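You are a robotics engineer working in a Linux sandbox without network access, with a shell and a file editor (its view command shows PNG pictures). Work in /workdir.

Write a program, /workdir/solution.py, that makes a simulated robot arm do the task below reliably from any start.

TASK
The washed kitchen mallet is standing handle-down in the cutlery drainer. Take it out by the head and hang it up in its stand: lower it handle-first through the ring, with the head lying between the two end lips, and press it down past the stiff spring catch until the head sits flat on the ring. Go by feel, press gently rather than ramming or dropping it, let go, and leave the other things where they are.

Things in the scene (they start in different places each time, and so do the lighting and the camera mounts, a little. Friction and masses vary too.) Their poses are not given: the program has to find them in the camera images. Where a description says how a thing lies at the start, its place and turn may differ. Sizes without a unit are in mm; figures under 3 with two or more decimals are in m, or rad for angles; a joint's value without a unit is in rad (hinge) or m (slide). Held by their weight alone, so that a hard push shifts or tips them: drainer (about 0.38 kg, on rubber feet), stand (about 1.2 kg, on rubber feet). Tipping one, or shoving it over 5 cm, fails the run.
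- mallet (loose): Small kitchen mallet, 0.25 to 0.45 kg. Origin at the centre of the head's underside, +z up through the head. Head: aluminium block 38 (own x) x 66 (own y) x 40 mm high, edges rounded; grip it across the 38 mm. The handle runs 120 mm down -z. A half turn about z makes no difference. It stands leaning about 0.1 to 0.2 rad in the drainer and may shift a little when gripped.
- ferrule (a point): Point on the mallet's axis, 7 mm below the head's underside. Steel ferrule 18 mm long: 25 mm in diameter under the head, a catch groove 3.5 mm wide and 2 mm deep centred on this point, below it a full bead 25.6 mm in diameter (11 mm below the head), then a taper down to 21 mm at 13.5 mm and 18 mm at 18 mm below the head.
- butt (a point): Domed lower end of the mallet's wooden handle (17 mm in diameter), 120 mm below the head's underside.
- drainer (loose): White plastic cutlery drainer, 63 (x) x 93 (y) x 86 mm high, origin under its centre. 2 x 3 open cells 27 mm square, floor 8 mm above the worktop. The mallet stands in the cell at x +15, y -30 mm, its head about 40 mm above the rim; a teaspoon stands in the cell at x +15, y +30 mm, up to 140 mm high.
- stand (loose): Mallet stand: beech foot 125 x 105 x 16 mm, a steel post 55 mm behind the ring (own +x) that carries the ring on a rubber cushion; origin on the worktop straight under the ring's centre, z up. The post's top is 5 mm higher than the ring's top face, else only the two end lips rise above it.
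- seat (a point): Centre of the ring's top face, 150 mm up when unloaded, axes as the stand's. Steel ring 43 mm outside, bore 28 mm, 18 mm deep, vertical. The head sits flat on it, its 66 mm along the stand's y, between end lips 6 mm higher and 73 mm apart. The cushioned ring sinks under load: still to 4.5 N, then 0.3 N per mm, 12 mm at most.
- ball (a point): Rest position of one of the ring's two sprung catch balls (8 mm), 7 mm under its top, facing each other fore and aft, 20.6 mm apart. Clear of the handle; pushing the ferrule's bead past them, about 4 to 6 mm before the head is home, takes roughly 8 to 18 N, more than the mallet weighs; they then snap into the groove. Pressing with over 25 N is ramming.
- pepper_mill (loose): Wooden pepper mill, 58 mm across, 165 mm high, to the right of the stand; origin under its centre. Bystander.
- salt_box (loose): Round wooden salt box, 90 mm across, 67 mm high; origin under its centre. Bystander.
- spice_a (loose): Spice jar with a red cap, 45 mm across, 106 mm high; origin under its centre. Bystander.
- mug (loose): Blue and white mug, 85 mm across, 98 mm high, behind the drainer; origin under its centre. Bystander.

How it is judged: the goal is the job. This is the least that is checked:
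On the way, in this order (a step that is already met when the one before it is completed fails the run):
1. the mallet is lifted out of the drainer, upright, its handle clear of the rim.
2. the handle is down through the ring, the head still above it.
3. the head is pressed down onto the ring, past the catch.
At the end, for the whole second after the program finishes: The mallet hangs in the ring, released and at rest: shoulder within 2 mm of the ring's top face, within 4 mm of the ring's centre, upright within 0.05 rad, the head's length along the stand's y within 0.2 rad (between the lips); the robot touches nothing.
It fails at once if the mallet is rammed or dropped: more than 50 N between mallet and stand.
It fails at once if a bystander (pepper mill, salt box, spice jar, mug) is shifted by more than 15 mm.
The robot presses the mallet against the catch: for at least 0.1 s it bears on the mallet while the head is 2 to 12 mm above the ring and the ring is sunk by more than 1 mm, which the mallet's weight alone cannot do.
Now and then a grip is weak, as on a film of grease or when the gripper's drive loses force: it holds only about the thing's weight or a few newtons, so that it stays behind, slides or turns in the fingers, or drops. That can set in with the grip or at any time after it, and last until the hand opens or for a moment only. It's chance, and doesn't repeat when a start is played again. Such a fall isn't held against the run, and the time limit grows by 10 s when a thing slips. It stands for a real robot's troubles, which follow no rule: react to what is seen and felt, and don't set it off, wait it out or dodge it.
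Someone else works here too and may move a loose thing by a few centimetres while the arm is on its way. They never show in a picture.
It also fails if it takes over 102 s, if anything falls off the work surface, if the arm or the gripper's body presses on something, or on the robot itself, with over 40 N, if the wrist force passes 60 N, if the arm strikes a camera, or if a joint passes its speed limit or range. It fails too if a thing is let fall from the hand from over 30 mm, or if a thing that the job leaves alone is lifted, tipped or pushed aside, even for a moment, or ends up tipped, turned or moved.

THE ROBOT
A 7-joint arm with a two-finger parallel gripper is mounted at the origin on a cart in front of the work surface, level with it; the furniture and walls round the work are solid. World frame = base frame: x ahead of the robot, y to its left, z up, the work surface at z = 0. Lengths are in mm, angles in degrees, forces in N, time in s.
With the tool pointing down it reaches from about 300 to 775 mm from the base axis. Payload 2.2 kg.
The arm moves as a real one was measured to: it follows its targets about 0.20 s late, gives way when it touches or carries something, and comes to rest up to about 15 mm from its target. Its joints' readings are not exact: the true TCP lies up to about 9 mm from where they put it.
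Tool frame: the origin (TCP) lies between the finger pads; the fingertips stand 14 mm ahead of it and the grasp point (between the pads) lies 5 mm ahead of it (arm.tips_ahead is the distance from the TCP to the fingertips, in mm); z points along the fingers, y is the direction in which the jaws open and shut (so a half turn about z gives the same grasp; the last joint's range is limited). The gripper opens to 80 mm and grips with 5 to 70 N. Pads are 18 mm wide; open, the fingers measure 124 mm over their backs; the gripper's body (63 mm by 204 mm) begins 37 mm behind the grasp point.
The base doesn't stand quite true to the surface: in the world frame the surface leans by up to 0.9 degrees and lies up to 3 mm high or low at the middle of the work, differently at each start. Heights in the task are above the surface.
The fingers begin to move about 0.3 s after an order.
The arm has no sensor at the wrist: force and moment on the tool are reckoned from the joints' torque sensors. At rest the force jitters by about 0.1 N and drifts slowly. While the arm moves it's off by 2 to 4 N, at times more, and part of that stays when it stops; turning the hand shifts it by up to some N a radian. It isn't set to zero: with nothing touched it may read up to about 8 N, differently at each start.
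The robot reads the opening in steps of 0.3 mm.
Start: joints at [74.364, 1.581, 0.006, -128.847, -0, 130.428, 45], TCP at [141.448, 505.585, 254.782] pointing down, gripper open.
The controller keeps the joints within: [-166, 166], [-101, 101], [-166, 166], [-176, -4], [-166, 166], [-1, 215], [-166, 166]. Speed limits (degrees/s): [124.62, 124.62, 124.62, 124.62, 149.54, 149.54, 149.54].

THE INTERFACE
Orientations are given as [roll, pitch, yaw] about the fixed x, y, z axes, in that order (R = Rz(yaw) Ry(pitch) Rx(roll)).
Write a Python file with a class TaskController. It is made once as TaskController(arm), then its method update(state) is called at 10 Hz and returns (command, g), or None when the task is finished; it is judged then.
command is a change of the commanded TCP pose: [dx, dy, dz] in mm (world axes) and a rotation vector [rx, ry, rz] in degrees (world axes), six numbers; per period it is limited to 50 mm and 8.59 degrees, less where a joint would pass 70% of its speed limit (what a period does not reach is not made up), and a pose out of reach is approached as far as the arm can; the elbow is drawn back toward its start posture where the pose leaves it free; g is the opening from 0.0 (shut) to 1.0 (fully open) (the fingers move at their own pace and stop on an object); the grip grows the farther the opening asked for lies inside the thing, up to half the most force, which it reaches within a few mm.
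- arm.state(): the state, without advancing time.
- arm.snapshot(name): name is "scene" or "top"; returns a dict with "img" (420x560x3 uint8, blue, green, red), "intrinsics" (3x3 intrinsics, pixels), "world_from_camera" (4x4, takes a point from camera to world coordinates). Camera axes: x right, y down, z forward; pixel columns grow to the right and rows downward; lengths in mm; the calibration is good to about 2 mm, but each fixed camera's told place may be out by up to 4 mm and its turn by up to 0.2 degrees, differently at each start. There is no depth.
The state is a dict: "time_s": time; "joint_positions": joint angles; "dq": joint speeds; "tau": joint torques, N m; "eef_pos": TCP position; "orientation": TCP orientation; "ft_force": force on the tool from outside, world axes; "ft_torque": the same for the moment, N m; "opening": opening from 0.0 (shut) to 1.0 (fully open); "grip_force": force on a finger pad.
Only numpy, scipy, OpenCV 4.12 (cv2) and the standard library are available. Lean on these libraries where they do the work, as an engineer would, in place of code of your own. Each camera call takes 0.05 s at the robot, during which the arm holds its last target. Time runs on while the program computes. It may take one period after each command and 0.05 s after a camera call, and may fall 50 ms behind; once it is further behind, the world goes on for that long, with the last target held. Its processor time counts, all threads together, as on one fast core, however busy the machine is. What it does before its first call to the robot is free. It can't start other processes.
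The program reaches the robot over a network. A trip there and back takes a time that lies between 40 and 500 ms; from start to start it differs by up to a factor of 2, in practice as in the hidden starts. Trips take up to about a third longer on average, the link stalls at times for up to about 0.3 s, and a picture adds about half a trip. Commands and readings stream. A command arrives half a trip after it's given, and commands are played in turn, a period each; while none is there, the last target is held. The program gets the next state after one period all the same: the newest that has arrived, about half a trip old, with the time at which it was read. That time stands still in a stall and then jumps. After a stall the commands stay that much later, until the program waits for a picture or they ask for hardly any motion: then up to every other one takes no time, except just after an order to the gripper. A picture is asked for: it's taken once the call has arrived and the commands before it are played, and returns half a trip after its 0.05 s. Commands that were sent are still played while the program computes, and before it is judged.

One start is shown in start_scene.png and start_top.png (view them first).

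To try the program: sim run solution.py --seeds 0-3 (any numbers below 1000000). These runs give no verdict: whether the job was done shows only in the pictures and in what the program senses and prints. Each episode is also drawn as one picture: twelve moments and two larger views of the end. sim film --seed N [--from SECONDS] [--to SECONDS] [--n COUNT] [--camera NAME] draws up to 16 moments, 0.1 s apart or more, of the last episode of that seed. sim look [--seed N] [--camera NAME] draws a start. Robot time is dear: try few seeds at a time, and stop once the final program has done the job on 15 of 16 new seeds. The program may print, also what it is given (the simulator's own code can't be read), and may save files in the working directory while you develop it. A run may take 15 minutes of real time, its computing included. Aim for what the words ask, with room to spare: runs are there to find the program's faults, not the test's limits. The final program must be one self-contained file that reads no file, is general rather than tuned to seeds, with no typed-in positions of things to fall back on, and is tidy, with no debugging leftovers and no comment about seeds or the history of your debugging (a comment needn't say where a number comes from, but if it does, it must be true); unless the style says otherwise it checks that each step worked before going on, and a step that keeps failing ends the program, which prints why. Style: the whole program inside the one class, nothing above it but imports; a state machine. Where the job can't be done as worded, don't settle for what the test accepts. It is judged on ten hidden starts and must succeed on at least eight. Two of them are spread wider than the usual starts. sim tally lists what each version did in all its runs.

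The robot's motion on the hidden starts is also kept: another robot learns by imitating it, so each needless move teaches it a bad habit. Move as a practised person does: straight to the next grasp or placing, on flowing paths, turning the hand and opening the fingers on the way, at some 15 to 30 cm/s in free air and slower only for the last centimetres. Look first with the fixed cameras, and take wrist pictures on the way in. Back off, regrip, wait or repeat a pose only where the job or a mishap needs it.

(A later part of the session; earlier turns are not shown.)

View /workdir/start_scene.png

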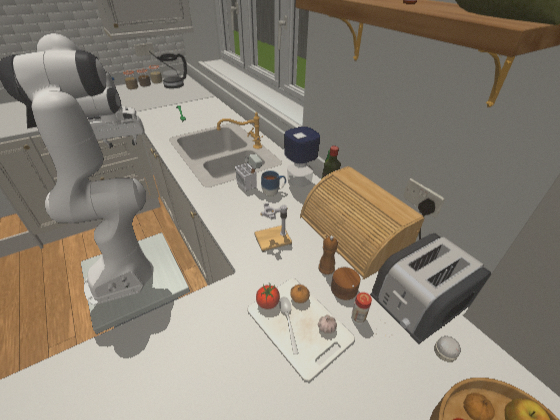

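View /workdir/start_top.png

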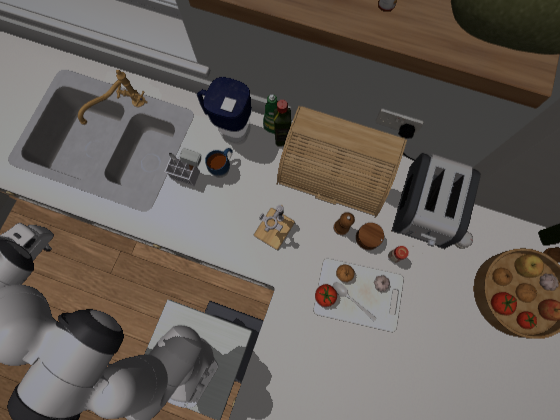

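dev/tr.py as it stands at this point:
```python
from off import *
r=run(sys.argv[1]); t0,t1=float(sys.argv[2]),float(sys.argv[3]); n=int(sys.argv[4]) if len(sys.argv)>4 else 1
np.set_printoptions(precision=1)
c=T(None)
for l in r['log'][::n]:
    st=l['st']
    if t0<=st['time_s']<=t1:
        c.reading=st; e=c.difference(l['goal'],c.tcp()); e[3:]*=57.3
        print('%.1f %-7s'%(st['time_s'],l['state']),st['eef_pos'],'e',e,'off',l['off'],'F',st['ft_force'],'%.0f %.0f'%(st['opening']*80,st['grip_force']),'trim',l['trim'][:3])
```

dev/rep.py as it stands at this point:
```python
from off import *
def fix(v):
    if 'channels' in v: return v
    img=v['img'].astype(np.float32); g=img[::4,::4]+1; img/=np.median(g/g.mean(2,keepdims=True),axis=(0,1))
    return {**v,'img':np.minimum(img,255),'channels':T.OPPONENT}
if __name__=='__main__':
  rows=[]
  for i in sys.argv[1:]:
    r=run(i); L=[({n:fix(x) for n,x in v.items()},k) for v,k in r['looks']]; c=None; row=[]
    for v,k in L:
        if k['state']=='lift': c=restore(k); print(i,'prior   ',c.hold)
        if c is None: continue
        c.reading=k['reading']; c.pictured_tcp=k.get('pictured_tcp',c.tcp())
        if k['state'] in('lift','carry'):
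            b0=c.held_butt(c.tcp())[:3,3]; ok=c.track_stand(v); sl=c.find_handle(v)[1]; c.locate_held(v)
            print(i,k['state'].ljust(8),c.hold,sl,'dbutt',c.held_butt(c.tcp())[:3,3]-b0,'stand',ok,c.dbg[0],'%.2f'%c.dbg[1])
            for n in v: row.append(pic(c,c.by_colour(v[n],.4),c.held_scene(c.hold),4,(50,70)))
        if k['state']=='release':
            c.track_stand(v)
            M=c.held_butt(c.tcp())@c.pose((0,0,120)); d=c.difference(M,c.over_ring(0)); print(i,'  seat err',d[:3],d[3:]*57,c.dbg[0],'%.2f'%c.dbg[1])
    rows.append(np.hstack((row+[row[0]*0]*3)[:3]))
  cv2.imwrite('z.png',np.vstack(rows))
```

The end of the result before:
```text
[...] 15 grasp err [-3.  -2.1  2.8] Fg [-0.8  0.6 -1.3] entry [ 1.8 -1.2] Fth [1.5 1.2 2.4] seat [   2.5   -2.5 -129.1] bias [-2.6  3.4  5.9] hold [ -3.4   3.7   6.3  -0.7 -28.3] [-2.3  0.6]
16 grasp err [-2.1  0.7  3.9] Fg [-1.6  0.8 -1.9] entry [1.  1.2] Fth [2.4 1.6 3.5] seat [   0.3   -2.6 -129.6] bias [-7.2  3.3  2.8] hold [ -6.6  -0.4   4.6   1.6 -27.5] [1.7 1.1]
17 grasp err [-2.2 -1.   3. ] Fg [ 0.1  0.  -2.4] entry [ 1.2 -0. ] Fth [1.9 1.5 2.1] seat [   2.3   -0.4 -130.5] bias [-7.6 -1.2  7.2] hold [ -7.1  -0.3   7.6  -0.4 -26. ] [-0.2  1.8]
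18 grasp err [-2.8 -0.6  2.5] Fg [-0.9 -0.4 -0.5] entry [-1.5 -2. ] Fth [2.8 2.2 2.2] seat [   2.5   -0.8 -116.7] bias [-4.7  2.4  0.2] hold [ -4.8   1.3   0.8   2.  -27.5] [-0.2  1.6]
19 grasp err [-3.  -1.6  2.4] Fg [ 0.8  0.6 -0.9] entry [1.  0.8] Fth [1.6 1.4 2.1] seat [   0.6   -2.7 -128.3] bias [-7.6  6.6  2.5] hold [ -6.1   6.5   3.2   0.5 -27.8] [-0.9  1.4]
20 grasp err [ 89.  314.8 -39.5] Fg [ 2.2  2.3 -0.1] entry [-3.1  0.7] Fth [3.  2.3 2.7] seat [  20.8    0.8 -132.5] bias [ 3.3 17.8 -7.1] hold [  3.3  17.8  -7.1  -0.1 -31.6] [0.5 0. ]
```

```bash
cd /workdir/dev; python3 tr.py 18 15.5 24 3 | cut -c1-140; echo; python3 tr.py 20 13.5 47 4 | cut -c1-140; cat > sq.py <<'E'
from rep import *
rows=[]
for i in sys.argv[1:]:
    r=run(i); t=[]
    for v,k in r['looks'][2:]:
        c=restore(r['end']); u=c.project(v['scene'],c.stand[:3]+[0,0,150]).astype(int)
        a=cv2.resize(np.uint8(255*(v['scene']['img'][u[1]-50:u[1]+45,u[0]-30:u[0]+30]/255)**.8),None,fx=4,fy=4,interpolation=cv2.INTER_CUBIC)
        cv2.putText(a,'%s %.1f'%(k['state'],k['reading']['time_s']),(3,20),0,.6,(0,0,255),2); t.append(a); print(i,k['state'],k['stand'])
    rows.append(np.hstack((t+[t[0]*0]*9)[:9]))
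cv2.imwrite('z.png',np.vstack(rows))
E
python3 sq.py 18 20
```

View /workdir/dev/z.png

```text
15.6 thread  [499.4 -20.1 284.7] e [  1.2   1.5 -20.    0.5   0.   -0. ] off [ -1.1  -2.6 -11. ] F [-2.5 -3.1 -2.8] 38 35 trim [-0.1 -0.3  4
15.9 thread  [499.7 -20.  275.9] e [  0.9   1.4 -26.7   0.3   0.    0.1] off [ -0.8  -2.2 -19.8] F [-2.9 -2.8 -2.8] 38 35 trim [0.1 0.1 4.1]
16.1 thread  [500.  -19.8 270.3] e [  0.6   1.2 -52.9   0.2   0.    0.1] off [ -0.6  -1.7 -25.3] F [-1.4 -2.8 -2.2] 38 35 trim [0.3 0.4 4.1]
16.5 thread  [500.2 -19.1 252.5] e [  0.4   0.5 -56.    0.1   0.1   0.1] off [ -0.2  -0.6 -43.2] F [-2.4 -3.9 -3.6] 38 35 trim [0.4 0.5 4.1]
16.8 press   [499.8 -18.7 227.9] e [  0.8   0.1 -39.3  -0.    0.1   0. ] off [ -0.5  -0.  -67.7] F [-1.7 -4.  -3.6] 38 35 trim [0.4 0.5 4.1]
17.1 press   [499.8 -18.6 198.9] e [  0.8   0.  -17.8   0.   -0.1  -0. ] off [ -1.2  -0.  -96.7] F [-1.2 -3.  -2.1] 38 35 trim [0.4 0.5 4.1]
17.4 press   [500.7 -18.7 191.9] e [ -0.1   0.1 -18.3   0.   -0.    0. ] off [   0.    -0.1 -103.7] F [-1.2 -2.1 -3.2] 38 35 trim [0.4 0.5 4
17.7 press   [499.8 -19.3 186.6] e [  0.8   0.7 -19.9   0.   -0.    0. ] off [  -0.9   -0.7 -109. ] F [-3.2 -3.7  2. ] 38 35 trim [0.4 0.5 4
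18.0 press   [499.8 -19.2 184.7] e [  0.8   0.6 -23.8   0.    0.2   0. ] off [  -0.3   -0.6 -110.9] F [-3.4 -3.5  2.6] 38 35 trim [0.4 0.5 4
18.3 press   [499.8 -19.1 179.9] e [  0.7   0.5 -24.5   0.    0.3   0. ] off [   0.1   -0.6 -115.7] F [-4.4 -4.1  3.4] 38 35 trim [0.4 0.5 4
18.6 press   [499.8 -19.1 175.5] e [  0.4   0.5 -24.9   0.    0.4   0. ] off [   0.3   -0.6 -120.1] F [-4.8 -4.5  5.4] 38 35 trim [0.4 0.5 4
18.9 press   [499.9 -19.1 174.2] e [ -0.5   0.5 -27.1   0.    0.5   0. ] off [   0.6   -0.6 -121.5] F [-7.1 -4.2  9.9] 38 35 trim [0.4 0.5 4
19.2 press   [499.9 -19.  173.9] e [ -2.    0.4 -28.5   0.    0.7   0. ] off [   1.    -0.5 -121.8] F [-9.2 -3.3 15.2] 38 35 trim [0.4 0.5 4
19.5 release [499.9 -19.  173.7] e [ -3.2   0.4 -28.    0.    0.8   0. ] off [   1.3   -0.5 -121.9] F [-10.   -3.7  18. ] 38 35 trim [0.4 0.
19.8 release [499.6 -19.  173.7] e [ -3.    0.4 -14.6   0.    1.    0. ] off [   1.6   -0.5 -122. ] F [-9.5 -3.6 17.2] 38 35 trim [0.4 0.5 4
20.1 release [499.4 -19.1 173.8] e [-2.8  0.5  3.6 -0.   1.2  0. ] off [   1.9   -0.5 -121.8] F [-6.9 -3.8 13.8] 38 35 trim [0.4 0.5 4.1]
20.4 release [499.2 -19.1 174.7] e [-2.5  0.5  5.5 -0.   1.1  0. ] off [ -28.5  -12.4 -108.9] F [-1.8 -4.2  4.3] 38 35 trim [0.2 0.6 3.4]
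21.2 release [497.6 -18.3 186.2] e [-1.4 -0.2 17.2 -0.1  0.2 -0. ] off [ -30.2  -11.8 -109.4] F [-1.4 -3.2 -5.2] 38 35 trim [-0.1  0.5  3.2]
21.5 release [496.8 -18.2 186. ] e [-1.7 -0.2 63.6 -0.  -0.2 -0.1] off [ -31.5  -11.6 -109.7] F [-1.5 -3.4 -5.4] 38 35 trim [-0.2  0.4  3.2]
21.8 release [498.1 -17.9 207.3] e [-4.  -0.3 88.5 -0.1 -0.8 -0.1] off [-31.3 -11.2 -88.4] F [-0.4 -3.5 -3.5] 38 35 trim [-0.4  0.4  3.2]
22.1 release [498.5 -17.4 259.8] e [-4.9 -0.8 59.3 -0.1 -0.4 -0.1] off [-29.5 -10.5 -35.8] F [-1.5 -3.9 -3. ] 38 35 trim [-0.7  0.3  3.2]
22.4 carry   [496.2 -17.1 301.5] e [ 4.2  1.3 18.1 -0.2 -0.   0.4] off [-31.1 -10.2   5.8] F [-2.  -3.  -3.7] 38 35 trim [-1.1  0.2  3.2]
22.7 carry   [493.8 -17.2 320.8] e [34.  10.5 -1.1 -0.2  0.8  2.5] off [-32.8 -10.2  25.2] F [-1.7 -4.1 -4.7] 38 35 trim [-1.   0.1  3.1]
22.9 carry   [497.  -14.6 321. ] e [31.7  8.2 -1.4 -0.2  0.7  2. ] off [-29.8  -7.8  25.4] F [-2.1 -4.6 -4.3] 38 35 trim [-1.   0.1  2.9]
23.3 carry   [521.8  -6.8 320.3] e [ 6.9  0.4 -0.7 -0.   0.3  0.2] off [-6.  -0.3 24.7] F [-1.3 -2.9 -4.7] 38 35 trim [-0.9  0.2  2.4]

13.9 thread  [ 496.3 -186.3  316.4] e [  0.3  -0.8 -20.4  -0.   -0.1  -0.1] off [-0.4  0.8 22.4] F [ 1.6 -1.2 -3.1] 39 33 trim [ 1.9 -1.1  3
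14.3 thread  [ 498.4 -188.   304.5] e [ -1.8   0.8 -20.4   0.1  -0.3  -0.1] off [ 1.1 -1.1 10.4] F [ 3.1 -0.8 -3.6] 39 33 trim [ 1.5 -1.   3
14.7 thread  [ 498.2 -188.8  292.3] e [ -1.7   1.7 -20.2   0.2  -0.3   0. ] off [ 0.9 -2.2 -1.8] F [ 2.8 -1.4 -3. ] 39 33 trim [ 0.8 -0.5  3
15.1 thread  [ 498.2 -189.2  281.8] e [ -1.6   2.1 -22.    0.3  -0.1   0. ] off [  1.3  -2.9 -12.4] F [ 4.  -1.9 -2.6] 39 33 trim [0.2 0.3 3
15.5 thread  [ 497.8 -188.9  269.5] e [ -1.3   1.7 -42.5   0.3   0.    0. ] off [  1.4  -2.6 -24.6] F [ 2.6 -2.1 -2.4] 39 34 trim [-0.3  0.9
15.8 thread  [ 497.8 -188.3  254. ] e [ -1.2   1.1 -59.1   0.3   0.3   0.1] off [  1.9  -1.9 -40.2] F [ 3.8 -2.2 -0.8] 39 34 trim [-0.6  1.2
16.2 press   [ 498.2 -188.3  214.2] e [ -1.6   1.2 -29.6   0.3   0.4   0.1] off [  2.8  -2.1 -79.9] F [ 5.1 -2.3 -3.5] 39 34 trim [-0.7  1.3
16.6 press   [ 498.9 -188.9  194.1] e [ -2.3   1.8 -19.5   0.3   0.3   0.1] off [   3.1   -2.6 -100.1] F [ 4.  -2.7 -1.5] 39 34 trim [-0.7  
17.1 press   [ 499.8 -190.4  188.1] e [ -3.2   3.3 -23.2   0.4   0.6   0.2] off [   5.    -4.3 -106. ] F [ 4.3 -3.   1.3] 39 33 trim [-0.7  
17.5 press   [ 499.9 -190.5  183.1] e [ -3.3   3.4 -26.7   0.4   0.8   0.2] off [   5.5   -4.4 -111. ] F [ 2.6 -3.4  2.6] 39 33 trim [-0.7  
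17.9 press   [ 500.  -190.9  176.8] e [ -3.4   3.8 -27.7   0.4   0.9   0.3] off [   5.9   -4.7 -117.3] F [ 3.2 -3.6  5.2] 39 33 trim [-0.7  
18.3 press   [ 500.8 -191.7  174.6] e [ -4.2   4.6 -31.2   0.4   1.3   0.3] off [   7.5   -5.7 -119.5] F [ 5.  -2.4  7.5] 39 33 trim [-0.7  
18.7 press   [ 502.8 -190.   169.9] e [ -6.2   2.8 -31.2   0.4   1.5   0. ] off [  10.    -4.  -124.2] F [ 2.4 -2.5 11.6] 39 33 trim [-0.7  
19.1 press   [ 502.8 -190.   169.8] e [ -6.2   2.9 -34.    0.4   1.5   0. ] off [  10.3   -4.  -124.3] F [ 1.9 -1.8 13.7] 39 33 trim [-0.7  
19.5 press   [ 502.8 -190.1  169.7] e [ -6.3   3.  -35.5   0.4   1.6   0.1] off [  10.5   -4.  -124.4] F [ 1.1 -1.2 15.9] 39 33 trim [-0.7  
19.9 release [ 502.9 -190.2  169.6] e [ -6.6   3.  -35.8   0.4   1.6   0.1] off [  10.6   -4.  -124.5] F [ 0.7 -0.9 17.5] 39 33 trim [-0.7  
20.3 release [ 502.9 -190.2  169.6] e [ -6.6   3.1 -15.    0.4   1.7   0.1] off [  10.7   -4.  -124.5] F [ 0.2 -0.6 18.4] 39 33 trim [-0.7  
20.7 release [ 502.7 -190.   170. ] e [-6.4  2.8  5.3  0.3  1.6  0.1] off [  10.4   -3.7 -124.1] F [ 2.8 -2.3  9.9] 39 33 trim [-0.7  1.3  3
21.6 release [ 502.4 -189.1  183.1] e [-5.1  1.8  4.3  0.1  1.1  0. ] off [  34.1  -15.5 -111. ] F [ 6.4 -3.3 -3.9] 39 34 trim [-2.4  1.9  2
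21.9 release [ 502.3 -189.   183.1] e [-0.1  0.8 63.7  0.   0.6  0. ] off [  33.9  -15.4 -111. ] F [ 6.6 -3.6 -3.3] 39 34 trim [-2.9  2.4  2
22.4 release [ 501.1 -186.7  209.1] e [ 5.9 -2.4 97.2 -0.5 -1.2 -0.1] off [ 29.4 -11.7 -85. ] F [ 3.7 -2.  -3.6] 39 33 trim [-2.2  2.3  2.7]
22.8 carry   [ 504.3 -186.6  273.4] e [ 3.  -2.3 44.6 -0.4 -0.9 -0.2] off [ 33.7 -11.9 -20.6] F [ 2.3 -2.6 -2.5] 39 33 trim [-1.7  1.9  2.7]
23.2 carry   [ 507.1 -187.2  317.7] e [-30.5  11.2   0.3  -0.2   0.7   0.2] off [ 38.1 -13.   23.7] F [ 3.5 -1.9 -3.6] 39 33 trim [-1.6  1.6
23.5 carry   [ 502.1 -184.3  317.1] e [-30.7  10.4   1.   -0.3   0.6   0.2] off [32.4 -9.7 23. ] F [ 4.2 -2.4 -3.1] 39 33 trim [-1.5  1.5  2
24.0 thread  [ 476.3 -172.2  319. ] e [-4.9 -1.6 -1.1 -0.4  0.1 -0.2] off [ 3.8  4.6 25.3] F [ 2.7 -2.3 -4.2] 39 33 trim [-1.8  1.3  2.8]
25.3 thread  [ 474.  -171.4  319.1] e [ -3.1  -2.7 -11.8  -0.5   0.1  -0.2] off [ 3.7  4.6 25.3] F [ 3.  -2.2 -4.1] 39 33 trim [-2.9  0.3  2
25.7 thread  [ 470.8 -171.8  313.8] e [ -0.1  -2.4 -17.9  -0.5  -0.3   0. ] off [-0.6  3.7 20. ] F [ 3.3 -2.3 -4.2] 39 33 trim [-3.4 -0.6  2
26.1 thread  [ 468.2 -172.6  302.5] e [  2.5  -1.6 -18.7  -0.1  -0.4   0.1] off [-3.5  2.   8.7] F [ 2.8 -3.2 -3. ] 39 33 trim [-2.8 -1.3  2
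26.5 thread  [ 468.2 -173.4  290.8] e [  2.5  -0.8 -18.9   0.   -0.3   0.1] off [-3.1  0.7 -3.1] F [ 4.1 -1.7 -2.5] 39 34 trim [-1.9 -1.8  2
26.9 thread  [ 471.3 -174.2  280.1] e [ -0.6   0.  -20.5   0.2   0.3   0. ] off [  1.4  -0.6 -13.8] F [ 4.7 -2.2 -1.5] 39 34 trim [-1.8 -1.9
27.3 thread  [ 471.8 -174.4  267.7] e [ -1.1   0.2 -40.9   0.2   0.3   0. ] off [  1.7  -0.7 -26.2] F [ 3.6 -1.3 -2.6] 39 34 trim [-2.1 -1.8
27.6 thread  [ 471.8 -174.5  252.5] e [ -1.1   0.3 -57.8   0.2   0.3   0. ] off [  2.   -0.7 -41.4] F [ 4.9 -1.4 -2.7] 39 34 trim [-2.3 -1.8
28.1 press   [ 472.8 -174.6  209.1] e [ -2.    0.4 -24.7   0.2   0.4   0.1] off [  3.2  -1.  -84.8] F [ 6.6 -2.3 -2.5] 39 34 trim [-2.4 -1.8
28.5 press   [ 473.4 -174.6  192. ] e [ -1.9   0.4 -17.4   0.2   0.2   0. ] off [   3.3   -0.9 -101.9] F [ 7.  -0.3 -1.1] 39 34 trim [-2.4 -
28.9 press   [ 473.3 -173.6  188. ] e [ -1.8  -0.5 -22.    0.2   0.3  -0. ] off [   3.4    0.2 -105.9] F [4.6 0.7 2.2] 39 33 trim [-2.4 -1.8
29.2 press   [ 473.6 -173.5  182.5] e [ -2.   -0.3 -23.8   0.2   0.5  -0. ] off [   4.1    0.  -111.5] F [4.9 1.6 3.1] 39 34 trim [-2.4 -1.8
29.6 press   [ 475.6 -172.   174.4] e [ -3.8  -1.7 -24.1   0.3   0.7  -0.1] off [   6.7    1.5 -119.5] F [ 4.7 -0.2  3.4] 39 33 trim [-2.4 -
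30.1 press   [ 475.7 -172.   169.4] e [ -3.9  -1.7 -25.8   0.3   0.7  -0.1] off [   6.8    1.5 -124.5] F [ 2.9 -0.6  5.2] 39 33 trim [-2.4 -
30.4 press   [ 475.8 -172.   163.7] e [ -4.   -1.7 -26.5   0.3   0.7  -0.1] off [   7.     1.4 -130.2] F [ 2.1 -1.9  5.1] 39 33 trim [-2.4 -
30.9 press   [ 475.9 -172.1  163.3] e [ -4.7  -1.6 -29.9   0.3   0.8  -0. ] off [   7.2    1.1 -130.6] F [-0.4 -0.7 11.9] 39 33 trim [-2.4 -
31.3 press   [ 476.  -172.2  163.2] e [ -6.4  -1.6 -31.1   0.4   0.8  -0. ] off [   7.4    1.  -130.7] F [-2.4 -0.1 16.3] 39 33 trim [-2.4 -
31.7 release [ 476.  -172.2  163.2] e [ -6.9  -1.5 -23.6   0.4   0.9  -0.1] off [   7.6    0.9 -130.8] F [-2.6  0.  18.8] 39 33 trim [-2.4 -
32.0 release [ 475.8 -172.2  163.2] e [-6.8 -1.6  3.5  0.5  1.1 -0.1] off [   7.9    0.7 -130.8] F [-1.3 -0.7 17.5] 39 33 trim [-2.4 -1.8  2
33.1 release [ 475.3 -172.   176. ] e [-6.2 -1.7 -6.8  0.5  0.8 -0. ] off [   6.7    0.9 -117.9] F [ 6.8  0.5 -3.3] 39 34 trim [-2.4 -1.8  2
33.5 release [ 475.3 -172.1  176. ] e [-6.2 -1.7 -6.8  0.5  0.8 -0. ] off [   6.7    0.9 -117.9] F [ 6.8  0.5 -3.3] 39 34 trim [-2.4 -1.8  2
33.9 release [ 472.2 -174.   175.5] e [-1.6  0.6  6.1  0.2  0.1  0.3] off [   2.1   -0.6 -118.4] F [ 3.4 -3.7  1.1] 64 0 trim [0. 0. 0.]
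34.1 release [ 472.1 -174.   175.5] e [ 4.   1.9 50.8 -0.  -0.2  0.2] off [   2.    -0.5 -118.4] F [ 3.5 -3.9  1. ] 64 0 trim [0. 0. 0.]
34.7 confirm [ 470.9 -173.8  181.2] e [ 5.8  1.9 49.4 -0.2 -0.7  0.2] off [  -0.6    0.  -112.7] F [ 2.8 -1.3 -0.4] 64 0 trim [0. 0. 0.]
35.1 reach   [ 476.6 -174.8  225.8] e [-0.4  2.9  4.9  0.2 -0.3  0.1] off [  5.8  -1.6 -65.1] F [ 3.1 -2.7  1.9] 64 0 trim [0.  0.3 0.2]
36.0 reach   [ 475.9 -174.4  228.9] e [-13.    2.3   5.4   0.7  -3.4  -2.7] off [  5.8  -1.6 -65.1] F [ 3.4 -3.   0.9] 64 0 trim [0.1 1.2 0.
36.4 reach   [ 474.6 -171.8  228.3] e [-12.2  -0.3   6.    0.2  -2.1  -1.5] off [  8.2   2.3 -65.5] F [ 2.7 -2.4  0. ] 77 0 trim [0.  1.7 1.
37.4 grasp   [ 464.5 -170.2  233.5] e [-2.2 -4.2 -1.3 -0.2 -0.4 -0.1] off [  2.6   4.8 -60.2] F [ 2.3 -1.1  0.4] 80 0 trim [-0.7  1.1  2.4]
37.8 grasp   [ 464.3 -170.3  233.4] e [ -2.2 -13.8 -34.   -0.2  -0.4  -0.3] off [  2.4   4.7 -60.3] F [ 2.3 -0.8  0.4] 80 0 trim [-1.4  1.1 
38.2 grasp   [ 461.2 -177.3  223. ] e [  0.9  -7.1 -32.9  -0.   -0.   -0.1] off [  0.4  -2.8 -70.7] F [ 2.5 -0.1  2.3] 80 0 trim [-1.6  0.9 
38.6 grasp   [ 460.1 -181.7  189.7] e [ 2.  -2.7  0.4 -0.1 -0.2  0.2] off [  -1.3   -7.1 -104. ] F [ 3.4 -1.2  0.1] 80 0 trim [-0.8 -0.1  2.
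39.0 grasp   [ 460.4 -182.2  189. ] e [ 1.7 -2.1  1.1 -0.  -0.2  0.2] off [  -0.8   -7.7 -104.7] F [ 2.7 -1.4 -0.1] 80 0 trim [-0.1 -1.1  2.
39.4 grasp   [ 461.5 -183.4  189.7] e [ 0.6 -0.9  0.4  0.1  0.2  0.2] off [   1.2   -9.2 -104. ] F [ 6.4 -1.9 -0.4] 68 2 trim [ 0.5 -1.6  3.
39.8 press   [ 466.7 -183.2  192.7] e [-4.6 -1.1 -4.8  0.2  1.   0.1] off [   7.     1.6 -116.1] F [ 5.   0.8 -0.5] 39 34 trim [-0.5 -1.9  2
40.2 press   [ 467.3 -183.2  192.5] e [ -5.2  -0.8 -13.3   0.2   1.    0.1] off [   7.6    1.5 -116.2] F [ 5.2  1.5 -0.2] 39 34 trim [-0.5 -
40.6 press   [ 468.  -183.2  192.3] e [ -5.8  -0.6 -22.    0.3   1.1   0.1] off [   8.7    1.4 -116.4] F [6.  1.3 0.6] 39 34 trim [-0.5 -1.9
41.0 press   [ 470.  -183.   187.2] e [ -7.4  -0.6 -24.    0.4   1.4  -0. ] off [  11.3    1.4 -121.5] F [6.1 1.  4.6] 39 34 trim [-0.5 -1.9
41.4 press   [ 471.8 -182.6  182.6] e [ -8.8  -0.8 -25.8   0.5   1.7  -0.1] off [  13.9    1.6 -126.1] F [7.1 1.8 4.3] 39 34 trim [-0.5 -1.9
41.8 press   [ 475.7 -182.1  178.3] e [-11.2  -1.1 -27.7   0.6   2.4  -0.1] off [  19.8    1.8 -130.4] F [9.5 1.2 6.2] 38 35 trim [-0.5 -1.9
42.2 press   [ 476.  -182.4  177.7] e [-10.3  -0.8 -31.9   0.6   2.5  -0.1] off [  20.2    1.4 -131. ] F [ 7.  -0.4  7.1] 38 35 trim [-0.5 -
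42.6 press   [ 476.2 -182.8  176.3] e [-10.5  -0.4 -33.2   0.6   2.5  -0. ] off [  20.5    1.  -132.4] F [ 5.4  0.5 11.5] 38 35 trim [-0.5 -
43.0 press   [ 476.3 -182.8  176.2] e [-10.6  -0.3 -34.9   0.7   2.5  -0. ] off [  20.7    0.9 -132.4] F [ 4.3  1.  13.9] 38 35 trim [-0.5 -
43.4 press   [ 476.4 -182.8  176.2] e [-10.6  -0.2 -35.9   0.7   2.6  -0. ] off [  20.8    0.9 -132.5] F [ 3.5  0.9 15.2] 38 35 trim [-0.5 -
43.8 release [ 476.3 -182.8  176.1] e [-10.6  -0.2 -29.5   0.7   2.6  -0. ] off [  20.8    0.8 -132.5] F [ 3.1  0.9 15.9] 38 35 trim [-0.5 -
44.2 release [ 476.4 -182.8  176.1] e [-10.7  -0.2  -0.6   0.7   2.6  -0. ] off [  20.8    0.9 -132.5] F [ 3.   1.  16.2] 38 35 trim [-0.5 -
44.6 release [ 476.6 -182.8  177.7] e [-10.9  -0.2   4.5   0.5   2.2  -0. ] off [  13.6   -0.3 -119.9] F [6.8 0.3 3.9] 38 35 trim [-0.5 -1.9
45.5 release [ 476.  -182.9  188.8] e [-10.3  -0.1  -6.7   0.2   1.6  -0. ] off [  13.6   -0.3 -119.9] F [ 7.3 -1.  -0.7] 38 35 trim [-0.5 -
45.9 release [ 471.6 -185.2  188.9] e [-5.4  2.1 -2.5 -0.1  0.7  0.4] off [   7.    -1.7 -119.8] F [ 4.8 -2.7  0.6] 60 0 trim [0. 0. 0.]
46.3 release [ 469.  -184.5  187. ] e [ 2.1  1.  44.2 -0.3 -0.5  0.3] off [   3.2   -0.5 -121.7] F [ 3.3 -1.2  1.2] 64 0 trim [0. 0. 0.]
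46.7 confirm [ 470.4 -184.7  208.7] e [ 2.1  1.  35.  -0.4 -0.8  0.2] off [   4.3   -0.5 -100. ] F [ 2.9 -1.4  0.7] 64 0 trim [0. 0. 0.]
18 lift [496.52 -15.36  -0.62  -0.42]
18 carry [496.52 -15.36  -0.62  -0.42]
18 release [496.52 -15.36  -0.62  -0.42]
18 carry [524.49  -3.1   -0.62  -0.38]
18 release [528.23   4.49  -0.62  -0.45]
18 confirm [528.23   4.49  -0.62  -0.45]
20 lift [ 490.66 -179.89    0.07    0.27]
20 carry [ 490.66 -179.89    0.07    0.27]
20 release [ 490.66 -179.89    0.07    0.27]
20 carry [ 465.44 -166.57    0.07    0.28]
20 release [ 465.44 -166.57    0.07    0.28]
20 confirm [ 465.44 -166.57    0.07    0.28]
20 reach [ 465.44 -166.57    0.07    0.28]
20 release [ 465.44 -166.57    0.07    0.28]
20 confirm [ 469.61 -164.43    0.07    0.29]
```

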